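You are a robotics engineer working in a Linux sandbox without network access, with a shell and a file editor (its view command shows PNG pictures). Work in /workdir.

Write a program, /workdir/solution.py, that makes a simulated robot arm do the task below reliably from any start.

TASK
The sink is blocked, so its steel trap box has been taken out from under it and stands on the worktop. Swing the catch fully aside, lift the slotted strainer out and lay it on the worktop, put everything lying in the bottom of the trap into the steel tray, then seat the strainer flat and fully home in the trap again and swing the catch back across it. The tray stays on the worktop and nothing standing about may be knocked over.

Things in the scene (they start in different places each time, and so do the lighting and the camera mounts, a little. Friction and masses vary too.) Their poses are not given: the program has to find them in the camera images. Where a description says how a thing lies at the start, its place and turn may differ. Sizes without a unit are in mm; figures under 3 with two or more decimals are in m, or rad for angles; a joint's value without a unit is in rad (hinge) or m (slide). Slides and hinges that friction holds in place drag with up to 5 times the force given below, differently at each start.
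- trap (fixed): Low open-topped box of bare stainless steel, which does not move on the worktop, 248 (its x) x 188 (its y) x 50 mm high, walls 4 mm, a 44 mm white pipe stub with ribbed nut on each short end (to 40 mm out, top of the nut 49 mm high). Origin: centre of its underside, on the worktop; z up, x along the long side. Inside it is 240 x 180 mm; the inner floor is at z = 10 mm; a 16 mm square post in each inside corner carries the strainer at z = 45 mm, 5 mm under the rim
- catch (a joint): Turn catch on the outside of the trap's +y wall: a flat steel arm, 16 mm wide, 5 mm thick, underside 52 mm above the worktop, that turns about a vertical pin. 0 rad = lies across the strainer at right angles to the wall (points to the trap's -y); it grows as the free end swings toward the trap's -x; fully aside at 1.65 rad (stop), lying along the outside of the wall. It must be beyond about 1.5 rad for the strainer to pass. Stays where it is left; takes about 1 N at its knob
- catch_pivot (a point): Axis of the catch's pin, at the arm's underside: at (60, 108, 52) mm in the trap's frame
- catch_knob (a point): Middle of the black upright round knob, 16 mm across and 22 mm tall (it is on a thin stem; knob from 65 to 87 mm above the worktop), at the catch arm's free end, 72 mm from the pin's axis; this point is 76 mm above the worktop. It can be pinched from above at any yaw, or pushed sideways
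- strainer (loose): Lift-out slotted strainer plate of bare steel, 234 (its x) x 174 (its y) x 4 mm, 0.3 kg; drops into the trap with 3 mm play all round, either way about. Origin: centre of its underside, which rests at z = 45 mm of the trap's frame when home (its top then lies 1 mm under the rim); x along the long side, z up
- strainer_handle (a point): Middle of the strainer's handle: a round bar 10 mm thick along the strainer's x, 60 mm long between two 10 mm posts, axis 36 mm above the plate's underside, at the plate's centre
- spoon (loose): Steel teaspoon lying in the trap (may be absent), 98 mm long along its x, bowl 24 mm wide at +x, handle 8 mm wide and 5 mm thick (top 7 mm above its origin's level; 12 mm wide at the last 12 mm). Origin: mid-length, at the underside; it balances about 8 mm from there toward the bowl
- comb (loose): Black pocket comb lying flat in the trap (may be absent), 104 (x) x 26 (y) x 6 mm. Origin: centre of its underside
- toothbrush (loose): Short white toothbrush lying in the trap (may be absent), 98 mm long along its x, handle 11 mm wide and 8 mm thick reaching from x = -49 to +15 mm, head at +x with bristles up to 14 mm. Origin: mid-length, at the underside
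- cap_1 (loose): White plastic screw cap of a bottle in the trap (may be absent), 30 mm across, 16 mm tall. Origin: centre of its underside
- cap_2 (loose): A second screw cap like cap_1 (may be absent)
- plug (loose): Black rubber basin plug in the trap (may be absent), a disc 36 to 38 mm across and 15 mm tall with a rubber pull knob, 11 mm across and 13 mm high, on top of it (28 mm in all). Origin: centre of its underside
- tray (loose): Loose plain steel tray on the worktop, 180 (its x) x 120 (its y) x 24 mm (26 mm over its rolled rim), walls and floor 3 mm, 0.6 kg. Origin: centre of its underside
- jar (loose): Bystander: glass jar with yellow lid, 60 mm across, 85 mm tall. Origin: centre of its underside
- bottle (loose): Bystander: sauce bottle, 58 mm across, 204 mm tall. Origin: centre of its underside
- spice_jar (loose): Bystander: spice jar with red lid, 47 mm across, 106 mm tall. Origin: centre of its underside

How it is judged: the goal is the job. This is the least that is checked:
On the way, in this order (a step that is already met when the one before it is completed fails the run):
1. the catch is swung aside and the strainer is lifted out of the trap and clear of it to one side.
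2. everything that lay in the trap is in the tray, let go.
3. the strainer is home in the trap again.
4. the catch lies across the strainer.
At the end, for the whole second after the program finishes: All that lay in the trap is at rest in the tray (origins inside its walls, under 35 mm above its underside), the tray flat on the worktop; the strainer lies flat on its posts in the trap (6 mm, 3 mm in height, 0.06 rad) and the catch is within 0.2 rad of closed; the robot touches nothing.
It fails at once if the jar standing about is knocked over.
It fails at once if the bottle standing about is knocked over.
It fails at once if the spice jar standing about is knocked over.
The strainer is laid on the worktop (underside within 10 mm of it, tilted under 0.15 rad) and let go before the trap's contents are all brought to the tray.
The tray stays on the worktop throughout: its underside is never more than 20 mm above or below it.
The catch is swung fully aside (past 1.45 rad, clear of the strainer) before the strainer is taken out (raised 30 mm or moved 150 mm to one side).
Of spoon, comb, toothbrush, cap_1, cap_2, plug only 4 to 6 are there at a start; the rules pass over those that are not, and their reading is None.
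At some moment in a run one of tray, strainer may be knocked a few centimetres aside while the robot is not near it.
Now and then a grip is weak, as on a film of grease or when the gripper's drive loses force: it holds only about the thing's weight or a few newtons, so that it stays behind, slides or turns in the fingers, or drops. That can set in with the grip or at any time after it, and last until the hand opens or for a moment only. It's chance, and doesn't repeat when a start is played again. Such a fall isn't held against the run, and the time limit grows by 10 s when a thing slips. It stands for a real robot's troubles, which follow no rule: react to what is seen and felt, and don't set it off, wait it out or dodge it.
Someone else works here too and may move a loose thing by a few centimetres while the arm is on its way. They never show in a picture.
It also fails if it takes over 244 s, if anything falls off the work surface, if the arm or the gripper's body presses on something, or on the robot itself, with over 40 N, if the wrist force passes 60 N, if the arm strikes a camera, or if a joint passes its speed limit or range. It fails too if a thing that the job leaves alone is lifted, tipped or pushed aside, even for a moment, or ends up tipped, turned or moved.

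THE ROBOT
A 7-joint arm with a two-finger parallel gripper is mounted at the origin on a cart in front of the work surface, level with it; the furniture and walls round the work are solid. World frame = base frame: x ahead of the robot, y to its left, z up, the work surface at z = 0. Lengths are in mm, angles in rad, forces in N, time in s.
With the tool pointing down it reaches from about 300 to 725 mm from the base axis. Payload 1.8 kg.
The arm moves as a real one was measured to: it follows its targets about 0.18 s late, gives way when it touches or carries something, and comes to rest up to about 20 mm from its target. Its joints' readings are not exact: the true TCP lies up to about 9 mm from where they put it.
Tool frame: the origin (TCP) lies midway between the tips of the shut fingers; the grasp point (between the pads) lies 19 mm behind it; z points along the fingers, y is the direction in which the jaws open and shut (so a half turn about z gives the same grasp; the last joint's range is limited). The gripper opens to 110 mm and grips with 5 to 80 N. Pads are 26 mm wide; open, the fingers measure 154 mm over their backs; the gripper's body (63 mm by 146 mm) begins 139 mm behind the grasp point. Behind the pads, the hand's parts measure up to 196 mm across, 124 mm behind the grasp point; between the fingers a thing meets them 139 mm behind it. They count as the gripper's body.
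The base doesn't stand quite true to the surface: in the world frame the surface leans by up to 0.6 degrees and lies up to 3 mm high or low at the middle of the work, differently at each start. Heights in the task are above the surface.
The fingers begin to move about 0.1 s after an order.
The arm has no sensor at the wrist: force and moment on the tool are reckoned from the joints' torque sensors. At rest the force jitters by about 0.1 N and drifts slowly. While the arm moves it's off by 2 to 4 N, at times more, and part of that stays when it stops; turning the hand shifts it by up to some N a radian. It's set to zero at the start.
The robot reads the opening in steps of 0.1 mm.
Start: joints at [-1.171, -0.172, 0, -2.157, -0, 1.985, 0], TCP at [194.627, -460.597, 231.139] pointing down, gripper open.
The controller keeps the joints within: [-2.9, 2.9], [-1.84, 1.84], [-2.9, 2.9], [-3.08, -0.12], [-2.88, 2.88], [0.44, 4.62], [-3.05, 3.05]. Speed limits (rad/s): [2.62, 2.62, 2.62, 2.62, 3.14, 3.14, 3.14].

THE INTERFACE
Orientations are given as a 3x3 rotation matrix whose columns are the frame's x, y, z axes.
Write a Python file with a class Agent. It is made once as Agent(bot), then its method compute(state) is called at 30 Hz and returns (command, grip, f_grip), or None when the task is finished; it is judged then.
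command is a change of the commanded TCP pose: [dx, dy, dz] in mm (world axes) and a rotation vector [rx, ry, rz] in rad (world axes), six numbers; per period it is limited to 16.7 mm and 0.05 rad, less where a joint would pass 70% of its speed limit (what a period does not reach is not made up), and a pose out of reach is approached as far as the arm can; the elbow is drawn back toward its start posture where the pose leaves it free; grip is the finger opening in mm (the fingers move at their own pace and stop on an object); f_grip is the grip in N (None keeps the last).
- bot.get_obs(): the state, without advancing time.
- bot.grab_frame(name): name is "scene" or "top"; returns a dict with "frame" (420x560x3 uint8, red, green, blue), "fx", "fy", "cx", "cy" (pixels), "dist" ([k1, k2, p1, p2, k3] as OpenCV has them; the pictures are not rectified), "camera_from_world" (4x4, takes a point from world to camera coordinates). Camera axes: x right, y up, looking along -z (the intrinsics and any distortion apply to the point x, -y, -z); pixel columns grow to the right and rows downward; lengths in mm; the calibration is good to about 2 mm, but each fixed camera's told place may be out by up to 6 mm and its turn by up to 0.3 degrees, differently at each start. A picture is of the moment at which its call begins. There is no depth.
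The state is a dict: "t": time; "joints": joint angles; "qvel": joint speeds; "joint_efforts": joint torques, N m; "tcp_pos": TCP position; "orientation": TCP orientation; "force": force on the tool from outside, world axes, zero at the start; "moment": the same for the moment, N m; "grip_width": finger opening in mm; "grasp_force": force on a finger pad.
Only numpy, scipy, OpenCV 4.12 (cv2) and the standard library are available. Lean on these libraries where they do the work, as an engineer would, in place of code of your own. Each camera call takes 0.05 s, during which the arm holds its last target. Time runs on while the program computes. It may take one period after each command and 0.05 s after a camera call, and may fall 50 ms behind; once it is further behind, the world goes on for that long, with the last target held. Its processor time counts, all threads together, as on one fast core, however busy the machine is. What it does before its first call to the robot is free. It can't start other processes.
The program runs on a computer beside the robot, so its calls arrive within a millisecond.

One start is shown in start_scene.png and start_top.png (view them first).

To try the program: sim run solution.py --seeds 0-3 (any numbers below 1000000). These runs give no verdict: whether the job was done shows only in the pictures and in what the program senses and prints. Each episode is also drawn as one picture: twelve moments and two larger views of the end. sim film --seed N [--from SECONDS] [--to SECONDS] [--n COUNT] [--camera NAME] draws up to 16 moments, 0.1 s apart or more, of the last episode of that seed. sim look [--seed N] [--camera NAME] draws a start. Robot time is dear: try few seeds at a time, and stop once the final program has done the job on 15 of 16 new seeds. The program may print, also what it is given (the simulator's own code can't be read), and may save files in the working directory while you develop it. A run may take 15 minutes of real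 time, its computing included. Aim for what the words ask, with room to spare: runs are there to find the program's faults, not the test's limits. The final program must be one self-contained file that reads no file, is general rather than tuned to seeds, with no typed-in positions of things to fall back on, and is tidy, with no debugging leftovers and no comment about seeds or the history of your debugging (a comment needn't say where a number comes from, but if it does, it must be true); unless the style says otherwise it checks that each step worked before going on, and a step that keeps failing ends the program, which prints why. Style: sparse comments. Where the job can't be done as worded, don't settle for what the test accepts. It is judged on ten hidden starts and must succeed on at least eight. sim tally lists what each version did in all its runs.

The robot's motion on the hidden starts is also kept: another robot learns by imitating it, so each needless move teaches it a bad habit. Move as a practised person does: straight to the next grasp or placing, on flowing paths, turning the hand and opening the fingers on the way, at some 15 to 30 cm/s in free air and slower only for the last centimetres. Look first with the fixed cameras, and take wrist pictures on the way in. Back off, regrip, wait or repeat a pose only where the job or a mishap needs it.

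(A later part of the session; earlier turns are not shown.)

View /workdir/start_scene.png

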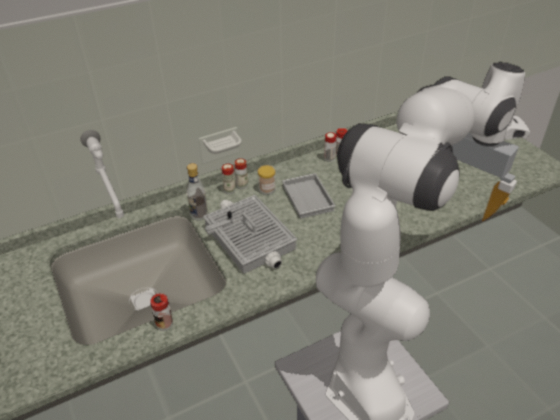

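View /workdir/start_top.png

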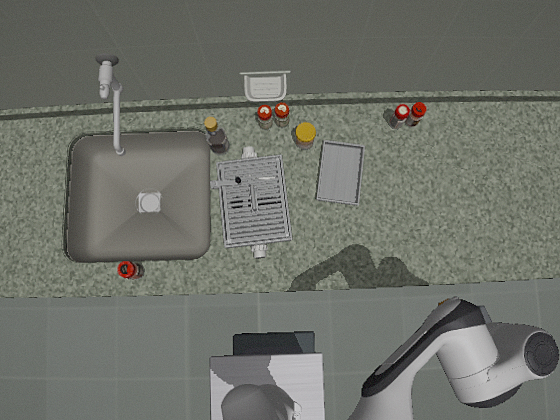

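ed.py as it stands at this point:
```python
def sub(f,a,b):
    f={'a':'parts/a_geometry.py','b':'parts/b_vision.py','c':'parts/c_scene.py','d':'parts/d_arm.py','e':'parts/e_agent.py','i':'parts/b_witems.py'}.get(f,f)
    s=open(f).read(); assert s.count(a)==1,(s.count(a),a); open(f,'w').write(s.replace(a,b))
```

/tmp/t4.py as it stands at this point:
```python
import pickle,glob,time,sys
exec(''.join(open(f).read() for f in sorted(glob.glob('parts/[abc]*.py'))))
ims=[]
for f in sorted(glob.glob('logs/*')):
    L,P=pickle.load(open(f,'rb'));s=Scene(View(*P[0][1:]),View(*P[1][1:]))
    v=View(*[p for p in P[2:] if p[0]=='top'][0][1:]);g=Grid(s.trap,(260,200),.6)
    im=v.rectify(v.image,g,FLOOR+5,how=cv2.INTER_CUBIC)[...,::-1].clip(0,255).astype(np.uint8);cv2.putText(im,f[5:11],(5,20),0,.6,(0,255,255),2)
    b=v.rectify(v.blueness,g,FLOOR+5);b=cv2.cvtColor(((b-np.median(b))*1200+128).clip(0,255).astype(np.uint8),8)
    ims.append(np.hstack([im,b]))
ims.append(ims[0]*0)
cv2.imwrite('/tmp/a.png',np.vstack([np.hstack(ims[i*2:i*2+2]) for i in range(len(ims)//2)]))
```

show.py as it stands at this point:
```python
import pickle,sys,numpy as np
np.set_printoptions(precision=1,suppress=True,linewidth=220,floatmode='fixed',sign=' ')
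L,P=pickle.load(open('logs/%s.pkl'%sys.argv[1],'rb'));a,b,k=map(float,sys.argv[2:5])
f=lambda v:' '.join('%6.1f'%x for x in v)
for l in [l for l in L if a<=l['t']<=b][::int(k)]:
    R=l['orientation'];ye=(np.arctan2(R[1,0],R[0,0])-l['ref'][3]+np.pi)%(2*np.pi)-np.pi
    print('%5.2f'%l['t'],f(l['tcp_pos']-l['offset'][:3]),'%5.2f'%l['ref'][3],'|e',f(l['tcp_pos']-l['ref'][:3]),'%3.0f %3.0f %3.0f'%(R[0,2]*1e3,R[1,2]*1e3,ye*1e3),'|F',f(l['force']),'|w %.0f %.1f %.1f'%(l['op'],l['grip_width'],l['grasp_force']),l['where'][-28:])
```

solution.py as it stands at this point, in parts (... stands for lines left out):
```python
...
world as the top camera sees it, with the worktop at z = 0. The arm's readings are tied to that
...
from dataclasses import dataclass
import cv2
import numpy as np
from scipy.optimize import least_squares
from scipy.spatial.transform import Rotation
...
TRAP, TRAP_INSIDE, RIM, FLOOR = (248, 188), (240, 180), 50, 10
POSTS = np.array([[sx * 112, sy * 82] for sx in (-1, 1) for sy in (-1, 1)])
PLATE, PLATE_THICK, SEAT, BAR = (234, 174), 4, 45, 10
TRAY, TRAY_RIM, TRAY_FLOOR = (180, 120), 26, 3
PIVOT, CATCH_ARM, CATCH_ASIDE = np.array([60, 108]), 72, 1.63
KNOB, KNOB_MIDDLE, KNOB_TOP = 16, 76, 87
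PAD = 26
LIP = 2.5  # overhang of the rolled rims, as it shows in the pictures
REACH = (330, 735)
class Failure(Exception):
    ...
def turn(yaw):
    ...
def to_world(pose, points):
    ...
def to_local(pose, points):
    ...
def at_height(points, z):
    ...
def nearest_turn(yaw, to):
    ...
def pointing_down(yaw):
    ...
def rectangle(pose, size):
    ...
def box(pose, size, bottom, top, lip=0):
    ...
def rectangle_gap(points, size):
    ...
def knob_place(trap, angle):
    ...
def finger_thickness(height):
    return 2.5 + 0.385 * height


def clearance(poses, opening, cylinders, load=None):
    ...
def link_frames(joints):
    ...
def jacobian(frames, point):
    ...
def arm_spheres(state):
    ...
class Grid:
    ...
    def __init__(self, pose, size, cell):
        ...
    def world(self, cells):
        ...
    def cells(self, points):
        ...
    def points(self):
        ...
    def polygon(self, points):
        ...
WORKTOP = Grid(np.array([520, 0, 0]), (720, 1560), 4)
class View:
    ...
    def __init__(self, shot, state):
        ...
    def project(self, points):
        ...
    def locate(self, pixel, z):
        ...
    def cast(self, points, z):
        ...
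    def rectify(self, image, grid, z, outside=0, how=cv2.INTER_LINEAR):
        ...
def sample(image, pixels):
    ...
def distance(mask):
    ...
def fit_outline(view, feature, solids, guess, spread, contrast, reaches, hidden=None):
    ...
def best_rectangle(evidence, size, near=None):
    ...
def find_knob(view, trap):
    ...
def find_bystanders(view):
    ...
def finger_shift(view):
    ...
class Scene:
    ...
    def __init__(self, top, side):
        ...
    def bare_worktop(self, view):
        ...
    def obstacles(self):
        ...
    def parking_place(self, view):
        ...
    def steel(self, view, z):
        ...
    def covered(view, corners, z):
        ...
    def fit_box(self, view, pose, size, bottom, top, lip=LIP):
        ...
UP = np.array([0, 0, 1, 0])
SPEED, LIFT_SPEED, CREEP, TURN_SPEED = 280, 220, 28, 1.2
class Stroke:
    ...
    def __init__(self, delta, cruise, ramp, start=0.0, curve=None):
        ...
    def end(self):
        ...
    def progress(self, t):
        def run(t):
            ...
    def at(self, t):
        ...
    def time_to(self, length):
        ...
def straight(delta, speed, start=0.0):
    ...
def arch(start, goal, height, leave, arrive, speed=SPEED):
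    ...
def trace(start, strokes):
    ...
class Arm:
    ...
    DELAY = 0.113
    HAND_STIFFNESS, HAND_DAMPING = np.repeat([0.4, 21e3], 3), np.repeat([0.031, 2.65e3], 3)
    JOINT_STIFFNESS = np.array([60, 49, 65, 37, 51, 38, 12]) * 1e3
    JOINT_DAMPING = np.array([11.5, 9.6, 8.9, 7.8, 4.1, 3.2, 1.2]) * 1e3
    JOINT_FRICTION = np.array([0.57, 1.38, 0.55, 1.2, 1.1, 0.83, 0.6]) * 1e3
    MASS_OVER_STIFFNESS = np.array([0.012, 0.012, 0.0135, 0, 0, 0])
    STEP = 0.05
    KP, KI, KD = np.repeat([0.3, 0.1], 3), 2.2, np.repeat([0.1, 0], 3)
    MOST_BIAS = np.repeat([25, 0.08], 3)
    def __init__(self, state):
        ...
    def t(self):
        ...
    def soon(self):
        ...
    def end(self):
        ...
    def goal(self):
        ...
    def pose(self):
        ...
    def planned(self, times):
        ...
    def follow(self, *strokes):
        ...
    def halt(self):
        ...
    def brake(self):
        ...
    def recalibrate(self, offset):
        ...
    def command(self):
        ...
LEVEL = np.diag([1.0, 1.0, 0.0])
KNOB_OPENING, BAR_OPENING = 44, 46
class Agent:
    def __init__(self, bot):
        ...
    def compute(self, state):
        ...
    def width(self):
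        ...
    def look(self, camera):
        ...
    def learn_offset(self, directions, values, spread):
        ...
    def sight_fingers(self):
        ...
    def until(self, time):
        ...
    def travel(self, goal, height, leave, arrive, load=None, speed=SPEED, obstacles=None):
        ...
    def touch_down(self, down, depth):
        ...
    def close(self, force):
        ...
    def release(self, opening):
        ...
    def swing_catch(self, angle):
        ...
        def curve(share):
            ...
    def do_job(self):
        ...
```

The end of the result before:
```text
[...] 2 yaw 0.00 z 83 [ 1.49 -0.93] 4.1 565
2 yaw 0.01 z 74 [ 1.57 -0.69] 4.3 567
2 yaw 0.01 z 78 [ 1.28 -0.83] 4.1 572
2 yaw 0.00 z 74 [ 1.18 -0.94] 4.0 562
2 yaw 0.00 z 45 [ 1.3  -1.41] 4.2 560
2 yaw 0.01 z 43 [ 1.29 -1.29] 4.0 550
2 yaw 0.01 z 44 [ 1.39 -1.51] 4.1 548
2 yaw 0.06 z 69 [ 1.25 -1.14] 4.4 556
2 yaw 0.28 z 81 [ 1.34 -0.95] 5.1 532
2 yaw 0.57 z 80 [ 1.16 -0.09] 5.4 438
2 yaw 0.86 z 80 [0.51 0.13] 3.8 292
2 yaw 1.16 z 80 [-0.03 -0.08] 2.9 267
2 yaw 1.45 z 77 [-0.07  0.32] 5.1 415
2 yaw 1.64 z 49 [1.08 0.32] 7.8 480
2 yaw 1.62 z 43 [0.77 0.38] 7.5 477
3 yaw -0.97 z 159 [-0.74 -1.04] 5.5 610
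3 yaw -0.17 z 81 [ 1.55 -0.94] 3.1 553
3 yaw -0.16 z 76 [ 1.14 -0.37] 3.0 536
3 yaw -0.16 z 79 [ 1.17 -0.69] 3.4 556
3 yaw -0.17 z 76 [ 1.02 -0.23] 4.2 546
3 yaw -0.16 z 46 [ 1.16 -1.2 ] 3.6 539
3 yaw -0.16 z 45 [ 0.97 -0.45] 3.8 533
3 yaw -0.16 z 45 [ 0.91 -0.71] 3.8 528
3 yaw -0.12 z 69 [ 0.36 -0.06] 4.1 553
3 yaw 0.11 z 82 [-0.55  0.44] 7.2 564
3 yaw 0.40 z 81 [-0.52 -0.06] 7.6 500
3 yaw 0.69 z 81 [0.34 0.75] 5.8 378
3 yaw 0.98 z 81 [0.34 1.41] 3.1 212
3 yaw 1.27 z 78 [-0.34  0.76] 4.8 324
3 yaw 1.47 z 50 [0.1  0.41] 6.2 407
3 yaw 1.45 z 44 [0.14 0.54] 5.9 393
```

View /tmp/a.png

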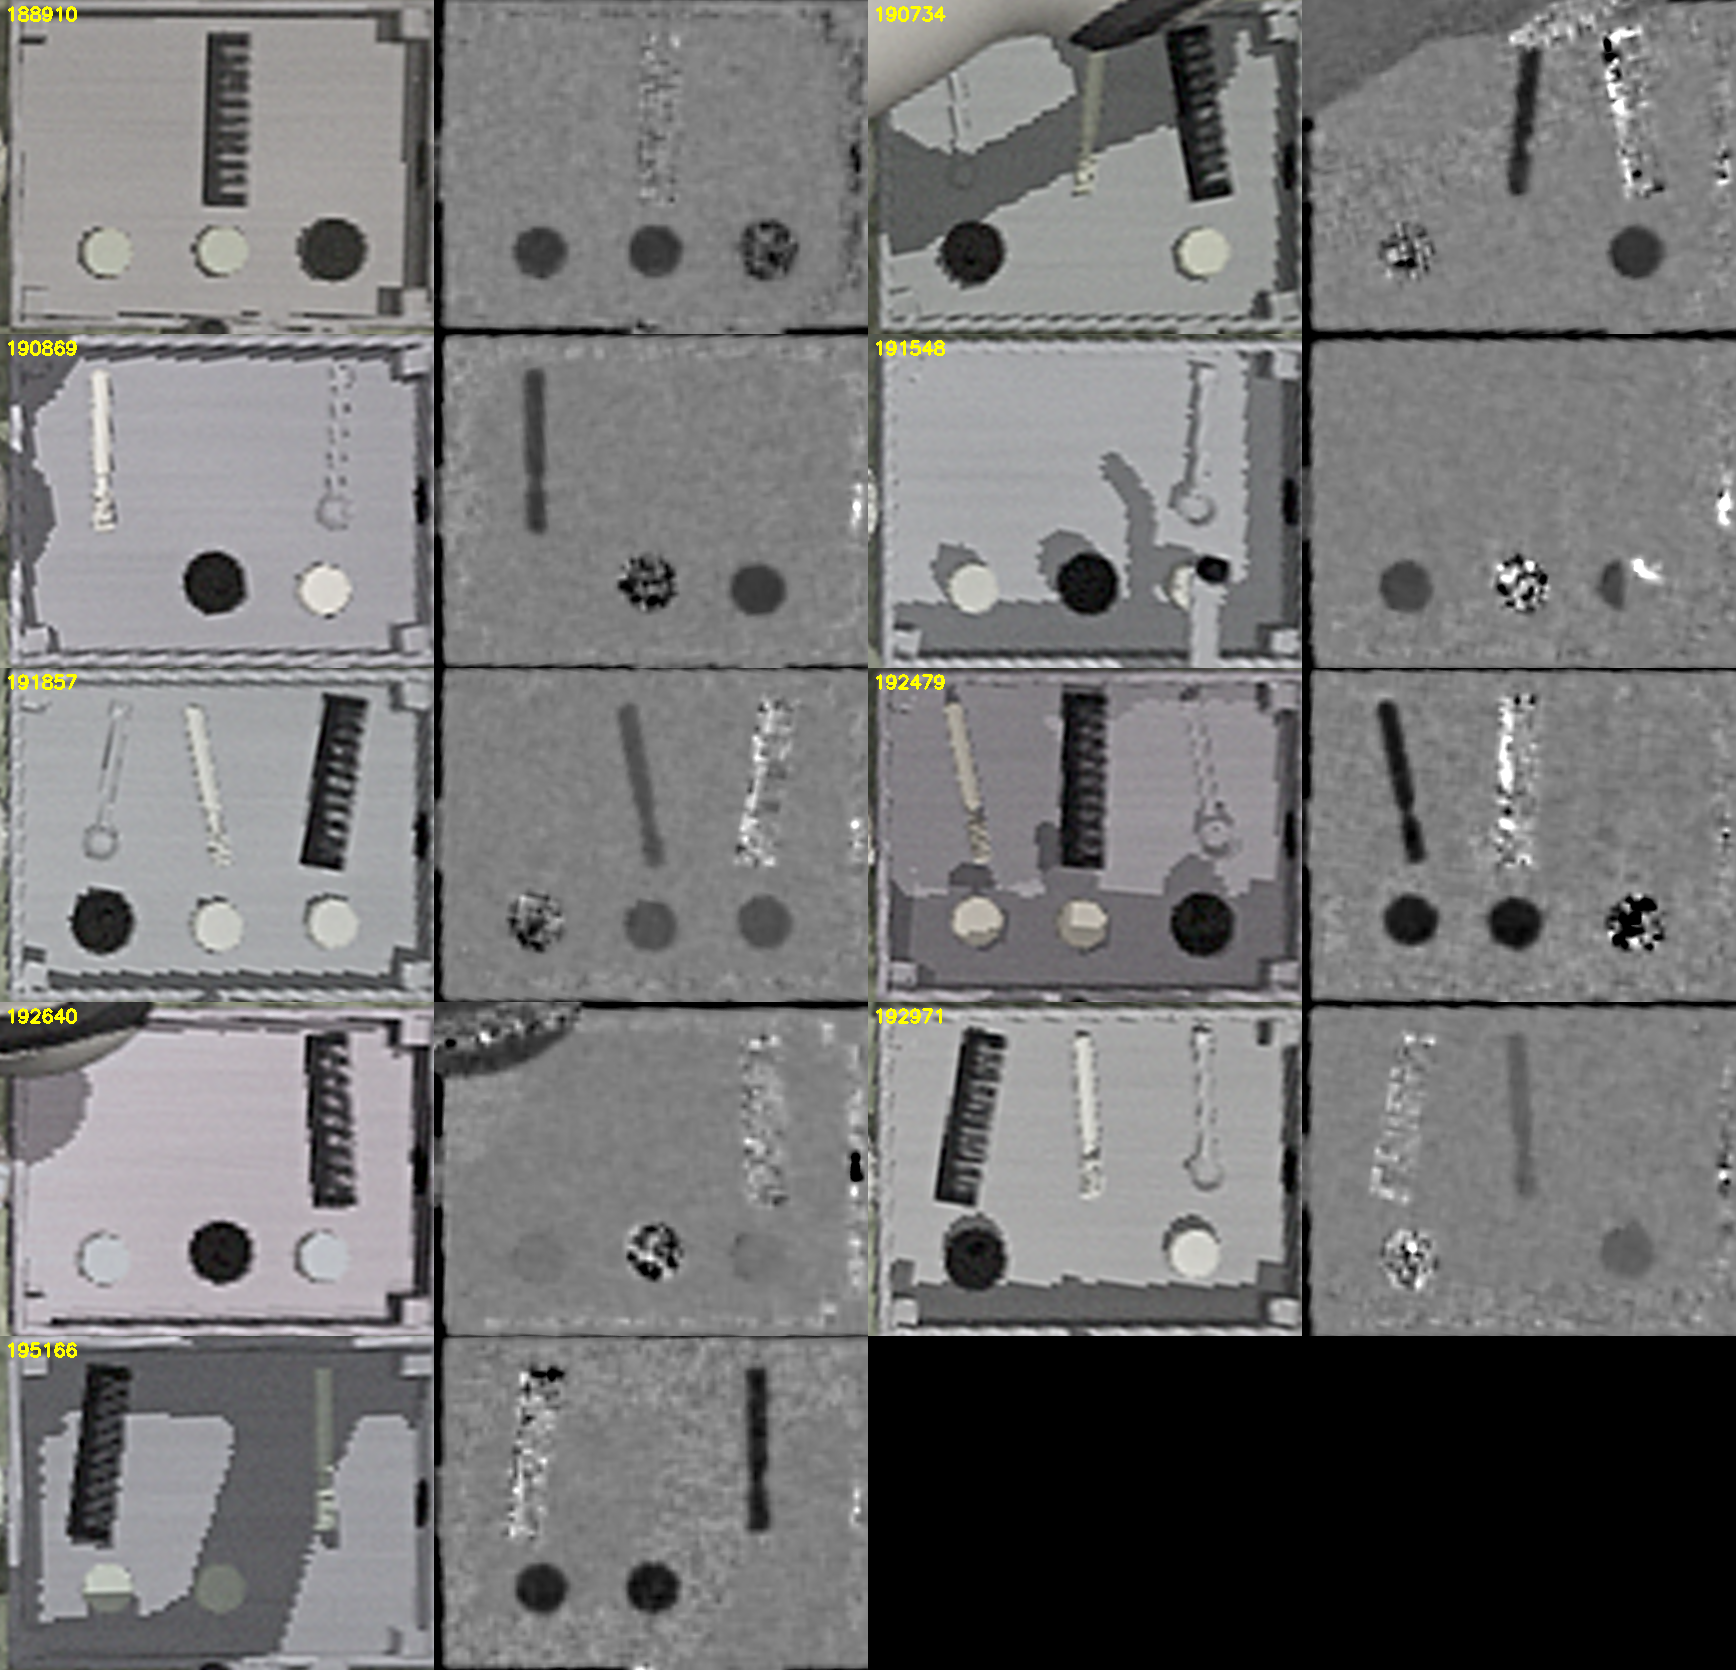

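```bash
cd /workdir; cat > /tmp/t4.py <<'E'
import pickle,glob,time,sys
exec(''.join(open(f).read() for f in sorted(glob.glob('parts/[abc]*.py'))))
ims=[]
for f in ['190734','190869','191548','192479','195166']:
    L,P=pickle.load(open('logs/%s.pkl'%f,'rb'));s=Scene(View(*P[0][1:]),View(*P[1][1:]));g=Grid(s.trap,(260,200),.7)
    i=[i for i,p in enumerate(P) if i>1 and p[0]=='top'][0];row=[]
    v=View(*P[i][1:]);w=View(*P[i+1][1:]);w.eye-=s.side_shift
    l=np.log(cv2.GaussianBlur(v.grey,(0,0),.55)+10)
    row.append(v.rectify(np.abs(l-cv2.medianBlur(l,5))*1500,g,14))
    row.append(v.rectify(cv2.morphologyEx(l,cv2.MORPH_BLACKHAT,np.ones((3,3)))*1200,g,14))
    row.append(w.rectify(w.grey,g,13,how=2))
    l=np.log(cv2.GaussianBlur(w.grey,(0,0),.7)+10)
    row.append(w.rectify(cv2.morphologyEx(l,cv2.MORPH_BLACKHAT,np.ones((7,7)))*1200,g,13))
    ims.append(np.hstack(row).clip(0,255).astype(np.uint8))
cv2.imwrite('/tmp/a.png',np.vstack(ims))
E
python3 /tmp/t4.py
```

View /tmp/a.png

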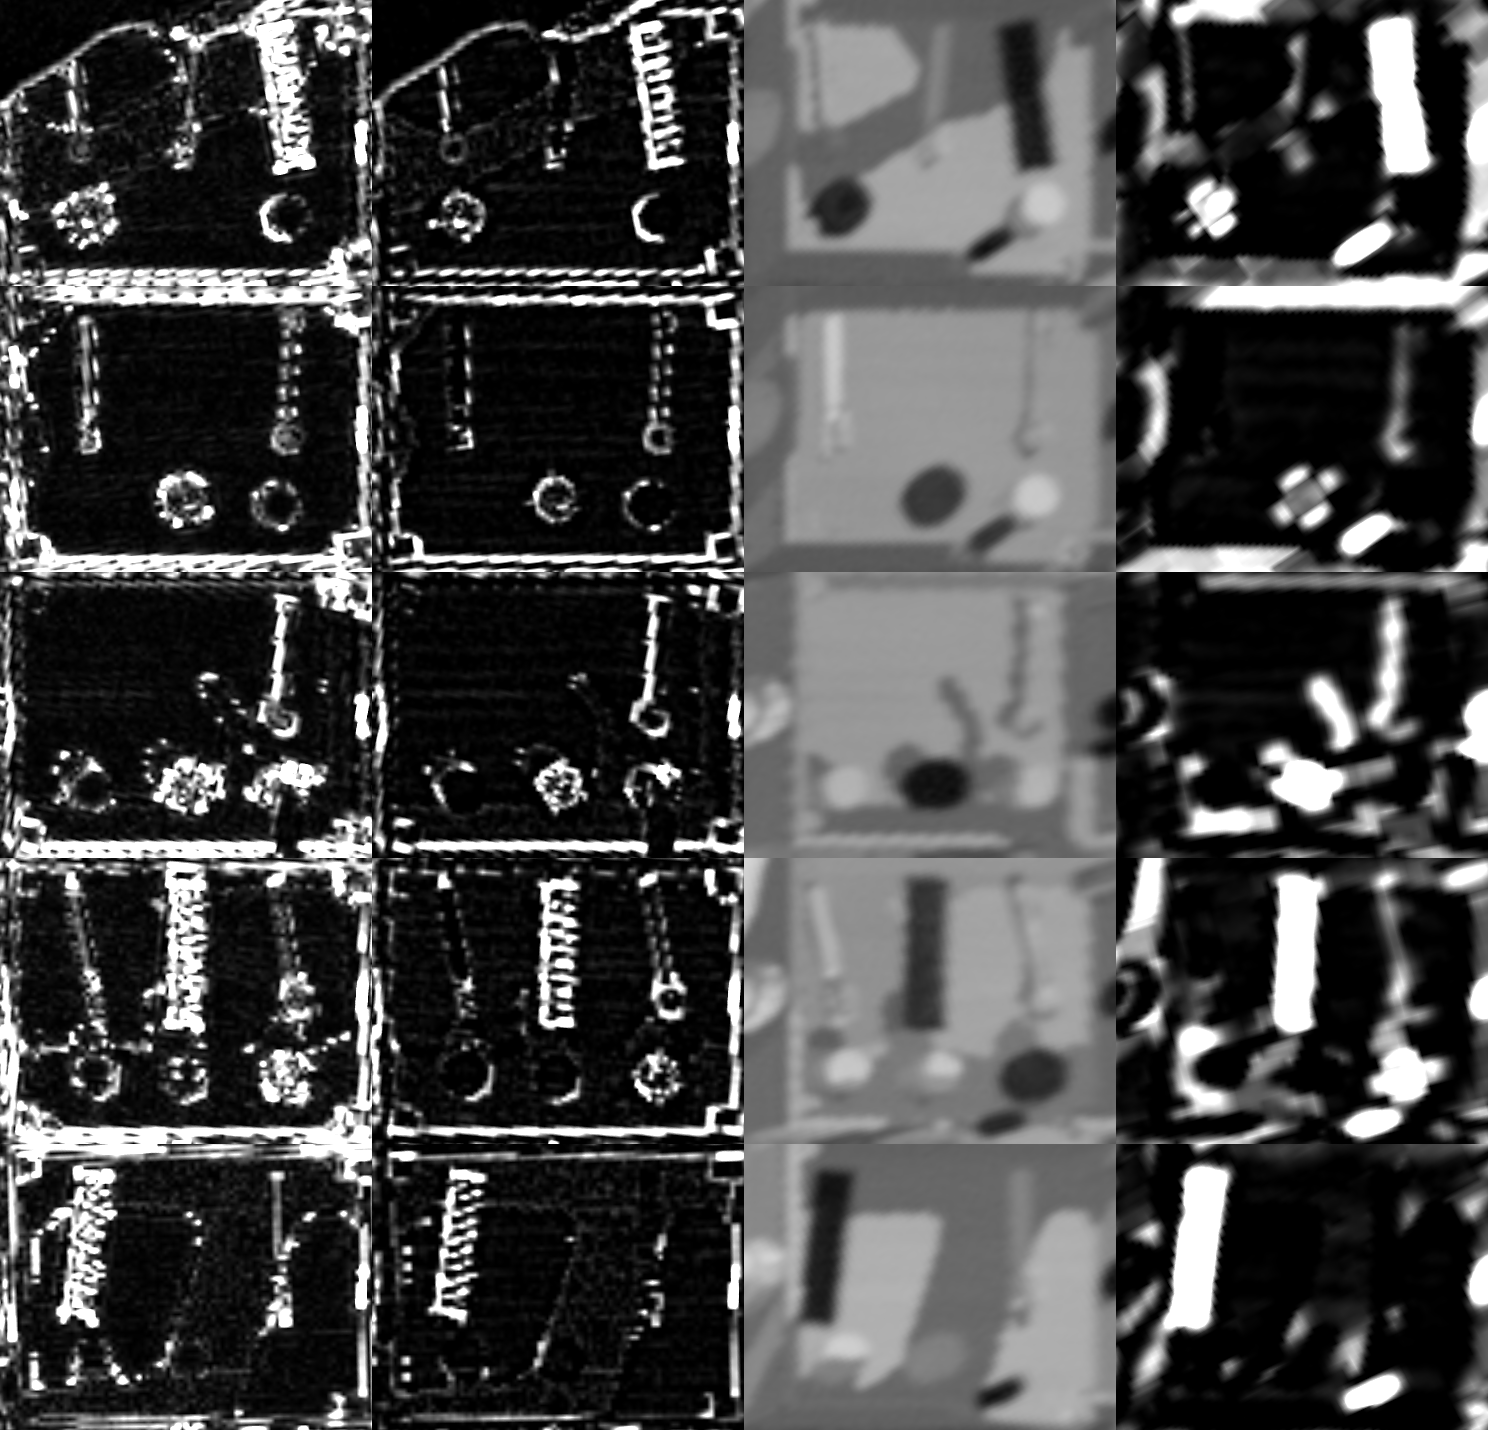

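```bash
cd /workdir; cat > parts/b_witems.py <<'E'
@dataclass
class Item:
    kind: str
    pose: np.ndarray  # x along its length
    length: float
    width: float
    floor: float  # the level it lies on

    @property
    def round(self):
        return self.length < 1.15 * self.width

    @property
    def long(self):
        return self.length > 65

    def cylinders(self):
        run = (self.length - self.width) / 2
        along = np.linspace(-run, run, int(run / 5) + 1)
        centres = to_world(self.pose, np.column_stack([along, 0 * along]))
        radii = np.where((self.kind == "spoon") & (along > 30), 12, self.width / 2)
        return np.column_stack([centres, radii, np.full(len(along), self.floor + ITEM_HEIGHT[self.kind])])


def ball(radius):
    return cv2.getStructuringElement(cv2.MORPH_ELLIPSE, (2 * radius + 1, 2 * radius + 1))


def split_shapes(mask, grid, disc):
    """Poses, lengths and widths of the patches in a mask; discs of that diameter are taken out first."""
    mask = cv2.morphologyEx(mask.astype(np.uint8), cv2.MORPH_OPEN, ball(round(3 / grid.cell)))
    shapes = []
    while (depth := distance(mask) * grid.cell).max() > 0.41 * disc:
        cell = cv2.minMaxLoc(depth)[3]
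        core = np.argwhere(depth > 0.5 * depth.max())[:, ::-1]
        centre = core[np.linalg.norm(core - cell, axis=1) * grid.cell < 0.5 * disc].mean(0)
        shapes.append((np.append(grid.world(centre), 0), disc, disc))
        cv2.circle(mask, np.round(centre).astype(int).tolist(), round((disc / 2 + 4) / grid.cell), 0, -1)
    count, labels = cv2.connectedComponents(cv2.dilate(mask, ball(round(3 / grid.cell))))
    for label in range(1, count):
        points = grid.world(np.argwhere((labels == label) & (mask > 0))[:, ::-1])
        if len(points) * grid.cell ** 2 > 280:
            axis = np.linalg.eigh(np.cov(points.T))[1][:, 1]
            pose = np.append(points.mean(0), np.arctan2(axis[1], axis[0]))
            local = to_local(pose, points)
            length = np.ptp(local[:, 0]) + grid.cell
            pose[:2] = to_world(pose, [(local[:, 0].min() + local[:, 0].max()) / 2, 0])
            shapes.append((pose, length, max(len(points) * grid.cell ** 2 / length, 3.46 * local[:, 1].std())))
    return shapes


def find_spoon(view, grid, usable, floor):
    """Steel on steel shows only by its outline: a ring with two thin dark lines leading off it."""
    shade = np.log(cv2.GaussianBlur(view.grey, (0, 0), 0.55) + 10)
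    lines = view.rectify(cv2.morphologyEx(shade, cv2.MORPH_BLACKHAT, np.ones((3, 3))), grid, floor + 4)
    lines = np.clip(lines / 0.05 - 0.15, 0, 1) * usable
    radius = np.hypot(*np.mgrid[-9:10, -9:10]) * grid.cell
    ring = np.exp(-((radius - 9) / 1.5) ** 2)
    bowls = cv2.filter2D(lines, -1, ring / ring.sum(), borderType=cv2.BORDER_CONSTANT)
    cells = np.argwhere((bowls > 0.3) & (bowls > cv2.dilate(bowls, ball(4)) - 0.1))
    cells = cells[np.argsort(-bowls[tuple(cells.T)])[:40]]
    if not len(cells):
        return None, 0
    yaws = np.arange(0, 2 * np.pi, 0.025)
    probes = np.array([[x, y] for y in (-5, 5, -13, 13) for x in range(-82, -14, 5)])
    probes = np.array([probes @ turn(yaw).T for yaw in yaws]) @ grid.axes / grid.cell ** 2
    seen = sample(lines, (cells[:, None, None, ::-1] + probes).reshape(len(cells), -1, 2))
    seen = seen.reshape(len(cells), len(yaws), 4, -1).mean(-1)
    handles = seen[..., :2].mean(-1) - seen[..., 2:].mean(-1)
    scores = bowls[tuple(cells.T)][:, None] + 1.5 * handles
    i, j = np.unravel_index(scores.argmax(), scores.shape)
    pose = np.append(grid.world(cells[i, ::-1]) - turn(yaws[j]) @ [37, 0], yaws[j])
    return Item("spoon", pose, 98, 9, floor), (bowls[tuple(cells[i])], handles[i, j])


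def find_items(view, grid, area, floor):
    """The things lying on a steel floor, within `area` of the grid."""
    if area.sum() * grid.cell ** 2 < 2000:
        return []
    level = floor + 8
    image = cv2.GaussianBlur(view.rectify(view.image, grid, level), (0, 0), 1.2) + 3
    bright = image.max(-1)
    lit = np.percentile(cv2.boxFilter(view.rectify(view.image.max(-1), Grid(np.array([*grid.world(np.array(grid.shape[::-1]) / 2), 0]), (260, 260), 4), level), -1, (1, 1)), 75)
    black = (bright < 0.42 * lit) & area
    black = cv2.morphologyEx(black.astype(np.uint8), cv2.MORPH_CLOSE, ball(3))
    rest = area & (cv2.dilate(black, ball(2)) == 0)
    tint = np.log(image[..., ::2] / image[..., 1:2])
    shade = np.log(bright)
    # The floor's tint is not the same in shadow as in the light.
    classes = [rest & (shade > np.log(0.8 * lit)), rest & (shade <= np.log(0.8 * lit))]
    usual = [np.median(tint[c], axis=0) for c in classes if c.sum() * grid.cell ** 2 > 2500] or [np.median(tint[rest], axis=0)]
    odd = np.min([np.linalg.norm(tint - u, axis=-1) for u in usual], axis=0)
    odd += 0.2 * np.maximum(shade - np.log(lit) - 0.04, 0)
    peak = cv2.dilate(cv2.blur(odd * rest, (3, 3)), ball(4))
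    white = rest & (odd > np.maximum(0.022, 0.5 * peak))
    DBG.append((black, white, odd))
    items = []
    for mask, disc, kinds in ((black, 37, ("plug", "comb")), (white, 30, ("cap", "toothbrush"))):
        for pose, length, width in split_shapes(mask, grid, disc):
            item = Item(kinds[int(length > 65)], pose, length, width, floor)
            item.pose[:2] = view.cast(at_height(pose[:2], level), floor + ITEM_SEEN_AT[item.kind])
            items.append(item)
    usable = cv2.erode(area.astype(np.uint8), ball(2))
    for item in items:
        for x, y, radius, _ in item.cylinders():
            cv2.circle(usable, np.round(grid.cells([x, y])).astype(int).tolist(), round((radius + 7) / grid.cell), 0, -1)
    spoon, score = find_spoon(view, grid, usable, floor)
    return items, spoon, score


DBG = []
E
python3 - <<'E'
from ed import sub
sub('a','PAD = 26\n','''ITEM_HEIGHT = {"spoon": 7, "comb": 6, "toothbrush": 14, "cap": 16, "plug": 28}
ITEM_SEEN_AT = {"spoon": 4, "comb": 3, "toothbrush": 6, "cap": 11, "plug": 9}
PAD = 26
''')
sub('a','    return 2.5 + 0.385 * height','    return np.interp(height, [0, 40, 90], [1.1, 21.7, 39])')
E
cat > /tmp/t4.py <<'E'
import pickle,glob,time,sys
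exec(''.join(open(f).read() for f in sorted(glob.glob('parts/[abc]*.py'))))
np.set_printoptions(precision=2,suppress=True,linewidth=200)
ims=[]
for f in sorted(glob.glob('logs/*')):
    L,P=pickle.load(open(f,'rb'));s=Scene(View(*P[0][1:]),View(*P[1][1:]));g=Grid(s.trap,(250,190),1.5)
    v=View(*[p for p in P[2:] if p[0]=='top'][0][1:]);t=time.time()
    area=g.polygon(v.cast(at_height(rectangle(s.trap,np.subtract(TRAP_INSIDE,4)),FLOOR),18))&g.polygon(v.cast(at_height(rectangle(s.trap,np.subtract(TRAP_INSIDE,6)),RIM),18))&(v.rectify(v.hidden,g,18)==0)
    for p in POSTS: area&=~g.polygon(v.cast(box(np.r_[to_world(s.trap,p),s.trap[2]],(20,20),10,45),18))
    items,sp,sc=find_items(v,g,area,FLOOR);print(f,round(time.time()-t,3),np.array(sc),[(i.kind,round(i.length),round(i.width)) for i in items])
    G=Grid(s.trap,(250,190),.6);im=v.rectify(v.image,G,FLOOR+5,how=cv2.INTER_CUBIC)[...,::-1].clip(0,255).astype(np.uint8)
    for i in items+([sp] if sp else []):cv2.polylines(im,[G.cells(rectangle(i.pose,(i.length,i.width))).round().astype(int)],True,(0,0,255))
    b,w,o=DBG[-1];d=np.dstack([b*255,w*120+area*40,(o*2500).clip(0,255)]).astype(np.uint8)
    ims.append(np.hstack([im,cv2.resize(d,im.shape[1::-1],interpolation=0)]))
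ims.append(ims[0]*0)
cv2.imwrite('/tmp/a.png',np.vstack([np.hstack(ims[i*2:i*2+2]) for i in range(len(ims)//2)]))
E
python3 /tmp/t4.py
```

View /tmp/a.png

```text
logs/188910.pkl 0.074 [0.89 0.44] [('plug', 37, 37), ('cap', 30, 30), ('cap', 30, 30)]
logs/190734.pkl 0.056 [0.77 0.21] [('plug', 37, 37), ('comb', 93, 23), ('cap', 30, 30), ('toothbrush', 76, 11)]
logs/190869.pkl 0.049 [0.95 0.76] [('plug', 37, 37), ('cap', 30, 30), ('toothbrush', 98, 10)]
logs/191548.pkl 0.034 [0.79 0.58] [('plug', 37, 37), ('cap', 30, 30), ('cap', 28, 13)]
logs/191857.pkl 0.044 [0.98 0.62] [('plug', 37, 37), ('comb', 103, 20), ('cap', 30, 30), ('cap', 30, 30), ('toothbrush', 98, 9)]
logs/192479.pkl 0.046 [0.77 0.52] [('plug', 37, 37), ('comb', 104, 20), ('cap', 30, 30), ('cap', 30, 30), ('toothbrush', 98, 10), ('cap', 58, 17), ('cap', 64, 37)]
logs/192640.pkl 0.031 0 [('plug', 37, 37), ('comb', 104, 19), ('cap', 30, 30), ('cap', 30, 30)]
logs/192971.pkl 0.052 [0.81 0.76] [('plug', 37, 37), ('comb', 104, 16), ('cap', 30, 30), ('cap', 62, 8)]
logs/195166.pkl 0.048 [0.41 0.16] [('comb', 106, 23), ('cap', 30, 30), ('cap', 30, 30), ('toothbrush', 98, 11)]
```

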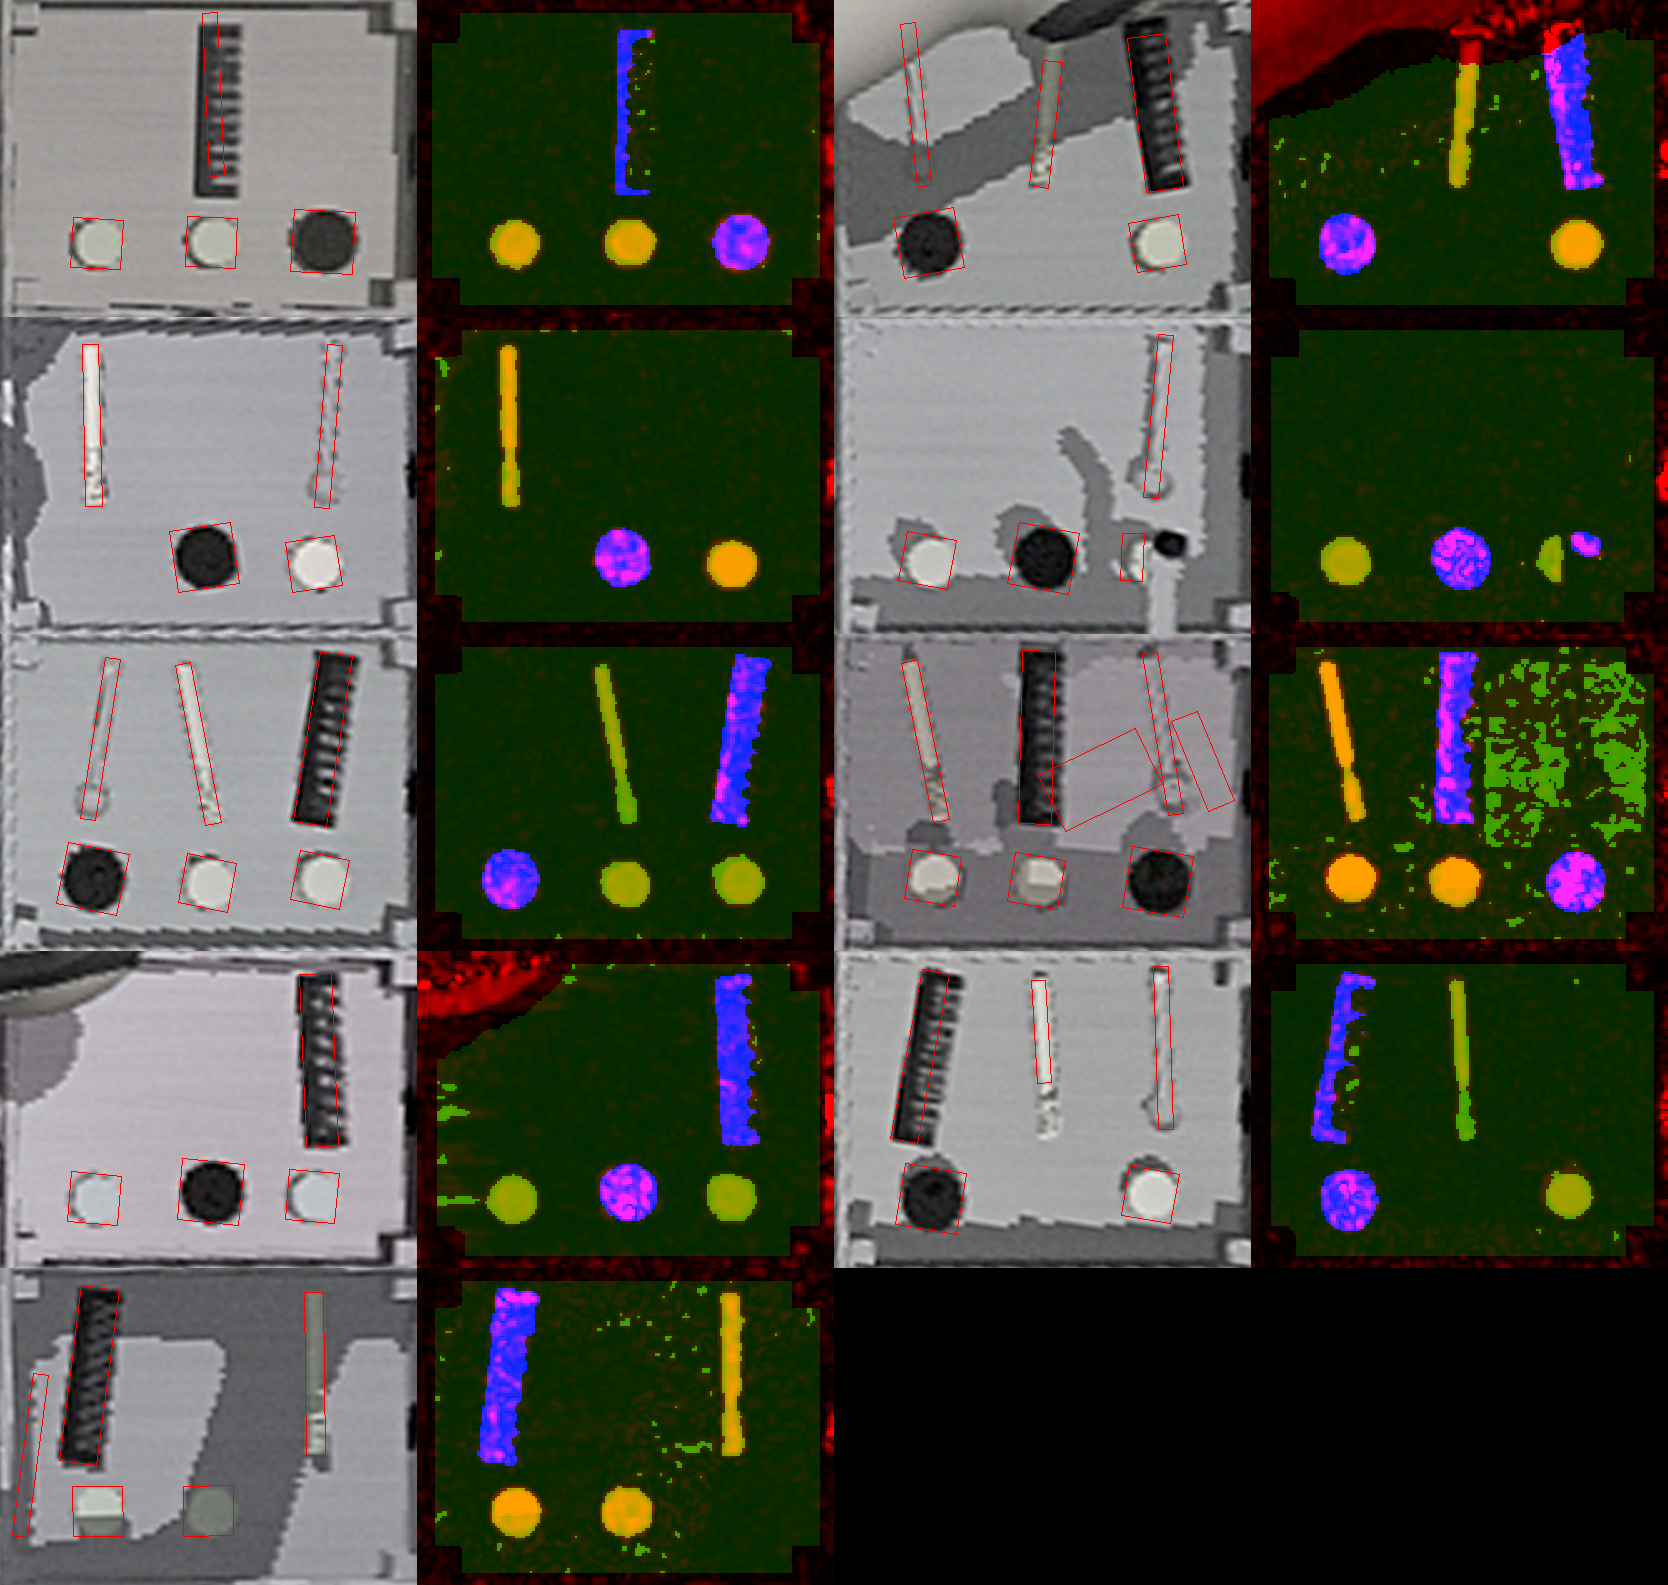

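```bash
cd /workdir; cat > /tmp/t5.py <<'E'
import pickle,glob,time,sys
exec(''.join(open(f).read() for f in sorted(glob.glob('parts/[abc]*.py'))))
np.set_printoptions(precision=3,suppress=True,linewidth=200)
for f in sorted(glob.glob('logs/*')):
    L,P=pickle.load(open(f,'rb'));top=View(*P[0][1:]);s=Scene(top,View(*P[1][1:]));g=Grid(s.trap,(250,190),1.5)
    v=View(*[p for p in P[2:] if p[0]=='top'][0][1:])
    area=g.polygon(v.cast(at_height(rectangle(s.trap,np.subtract(TRAP_INSIDE,16)),FLOOR),18))&(v.rectify(v.hidden,g,18)==0)
    items,sp,sc=find_items(v,g,area,FLOOR);im=cv2.GaussianBlur(v.rectify(v.image,g,18),(0,0),1.2)+3;t=np.log(im[...,::2]/im[...,1:2]);b=im.max(-1);pts=g.points()
    fl=area.copy()
    for i in items:
      if i.width<30 and i.kind=='cap':continue
      for c in i.cylinders():fl&=np.linalg.norm(pts-c[:2],axis=-1)>c[2]+9
    print(f,'knob',sample(top.image.max(-1),top.project(at_height(knob_place(s.trap,s.catch),85))[None]),'floor levels',np.percentile(b[fl],[1,10,50,90,99.5]).round())
    u=np.median(t[fl],0)
    for lo in range(60,230,20):
        m=fl&(b>lo)&(b<=lo+20)
        if m.sum()>300:print('    floor',lo,m.sum(),np.median(t[m],0)-u,t[m].std(0))
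    for i in items:
        m=np.linalg.norm(pts-i.pose[:2],axis=-1)<min(i.width/2-2,10);print('  ',i.kind,round(i.length),np.median(t[m],0)-u,np.median(b[m]).round())
E
python3 /tmp/t5.py
```

```text
logs/188910.pkl knob [[58.59]] floor levels [ 61. 125. 163. 167. 169.]
    floor 60 582 [-0.002 -0.004] [0.012 0.013]
    floor 80 377 [-0.001 -0.003] [0.008 0.01 ]
    floor 140 1494 [-0.001 -0.   ] [0.003 0.004]
    floor 160 10694 [0. 0.] [0.003 0.003]
   plug 37 [-0.013 -0.044] 56.0
   cap 30 [-0.032 -0.06 ] 187.0
   cap 30 [-0.032 -0.06 ] 187.0
logs/190734.pkl knob [[35.352]] floor levels [ 90.  96. 157. 161. 163.]
    floor 80 2391 [-0.004  0.   ] [0.008 0.008]
    floor 140 3935 [ 0.001 -0.   ] [0.004 0.004]
    floor 160 2194 [ 0.001 -0.   ] [0.003 0.003]
   plug 37 [ 0.027 -0.026] 38.0
   comb 93 [-0.004  0.01 ] 58.0
   cap 30 [ 0.002 -0.064] 197.0
   toothbrush 76 [-0.001 -0.082] 122.0
logs/190869.pkl knob [[41.828]] floor levels [102. 164. 174. 178. 180.]
    floor 100 506 [0.003 0.008] [0.008 0.006]
    floor 140 405 [0.001 0.002] [0.004 0.004]
    floor 160 11882 [-0. -0.] [0.003 0.003]
   plug 37 [ 0.012 -0.047] 39.0
   cap 30 [ 0.005 -0.059] 221.0
   toothbrush 98 [ 0.002 -0.052] 220.0
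logs/191548.pkl knob [[31.963]] floor levels [ 86. 121. 172. 175. 181.]
    floor 100 810 [-0.001  0.   ] [0.006 0.01 ]
    floor 120 2755 [-0.001  0.002] [0.006 0.007]
    floor 140 772 [-0.001  0.   ] [0.004 0.009]
    floor 160 9905 [ 0. -0.] [0.003 0.004]
   plug 37 [0.013 0.003] 25.0
   cap 30 [ 0.002 -0.048] 198.0
   cap 28 [ 0.006 -0.047] 160.0
logs/191857.pkl knob [[44.551]] floor levels [136. 168. 174. 178. 181.]
    floor 140 306 [-0.002 -0.   ] [0.004 0.004]
    floor 160 9959 [ 0. -0.] [0.003 0.003]
   plug 37 [ 0.016 -0.031] 41.0
   comb 103 [-0.007 -0.003] 65.0
   cap 30 [ 0.004 -0.04 ] 203.0
   cap 30 [ 0.004 -0.038] 204.0
   toothbrush 98 [ 0.007 -0.04 ] 202.0
logs/192479.pkl knob [[33.206]] floor levels [ 89. 112. 135. 154. 158.]
    floor 80 311 [0.001 0.007] [0.009 0.008]
    floor 100 2321 [0.003 0.004] [0.006 0.007]
    floor 120 3422 [-0. -0.] [0.005 0.005]
    floor 140 3073 [-0.001 -0.002] [0.004 0.005]
   plug 37 [-0.021 -0.096] 29.0
   comb 101 [-0.002  0.016] 43.0
   cap 30 [ 0.004 -0.089] 165.0
   cap 30 [ 0.002 -0.086] 191.0
   toothbrush 98 [ 0.    -0.088] 167.0
   cap 56 [-0.001 -0.005] 156.0
   cap 64 [-0.001 -0.001] 156.0
logs/192640.pkl knob [[52.352]] floor levels [128. 185. 189. 194. 198.]
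    floor 120 387 [0.007 0.008] [0.005 0.005]
    floor 180 10105 [-0. -0.] [0.005 0.003]
   plug 37 [ 0.049 -0.023] 36.0
   comb 104 [-0.003  0.013] 75.0
   cap 30 [-0.052 -0.01 ] 201.0
   cap 30 [-0.052 -0.01 ] 202.0
logs/192971.pkl knob [[42.246]] floor levels [ 96. 135. 169. 174. 207.]
    floor 80 419 [-0.    -0.001] [0.007 0.008]
    floor 100 668 [0.    0.001] [0.006 0.006]
    floor 140 622 [ 0.001 -0.001] [0.004 0.008]
    floor 160 10613 [-0.  0.] [0.003 0.004]
   plug 37 [ 0.011 -0.004] 36.0
   comb 104 [-0.003  0.017] 57.0
   cap 30 [ 0.    -0.027] 210.0
   cap 62 [ 0.    -0.025] 208.0
logs/195166.pkl knob [[29.242]] floor levels [ 96.  99. 134. 167. 170.]
    floor 80 2336 [-0.     0.003] [0.008 0.007]
    floor 100 3087 [-0.001  0.004] [0.008 0.007]
    floor 120 341 [-0.002  0.001] [0.006 0.005]
    floor 140 601 [-0.001 -0.002] [0.004 0.004]
    floor 160 5003 [ 0.001 -0.002] [0.004 0.003]
   comb 106 [0.004 0.015] 57.0
   cap 30 [-0.028 -0.078] 194.0
   cap 30 [-0.034 -0.085] 124.0
   toothbrush 98 [-0.032 -0.079] 124.0
```

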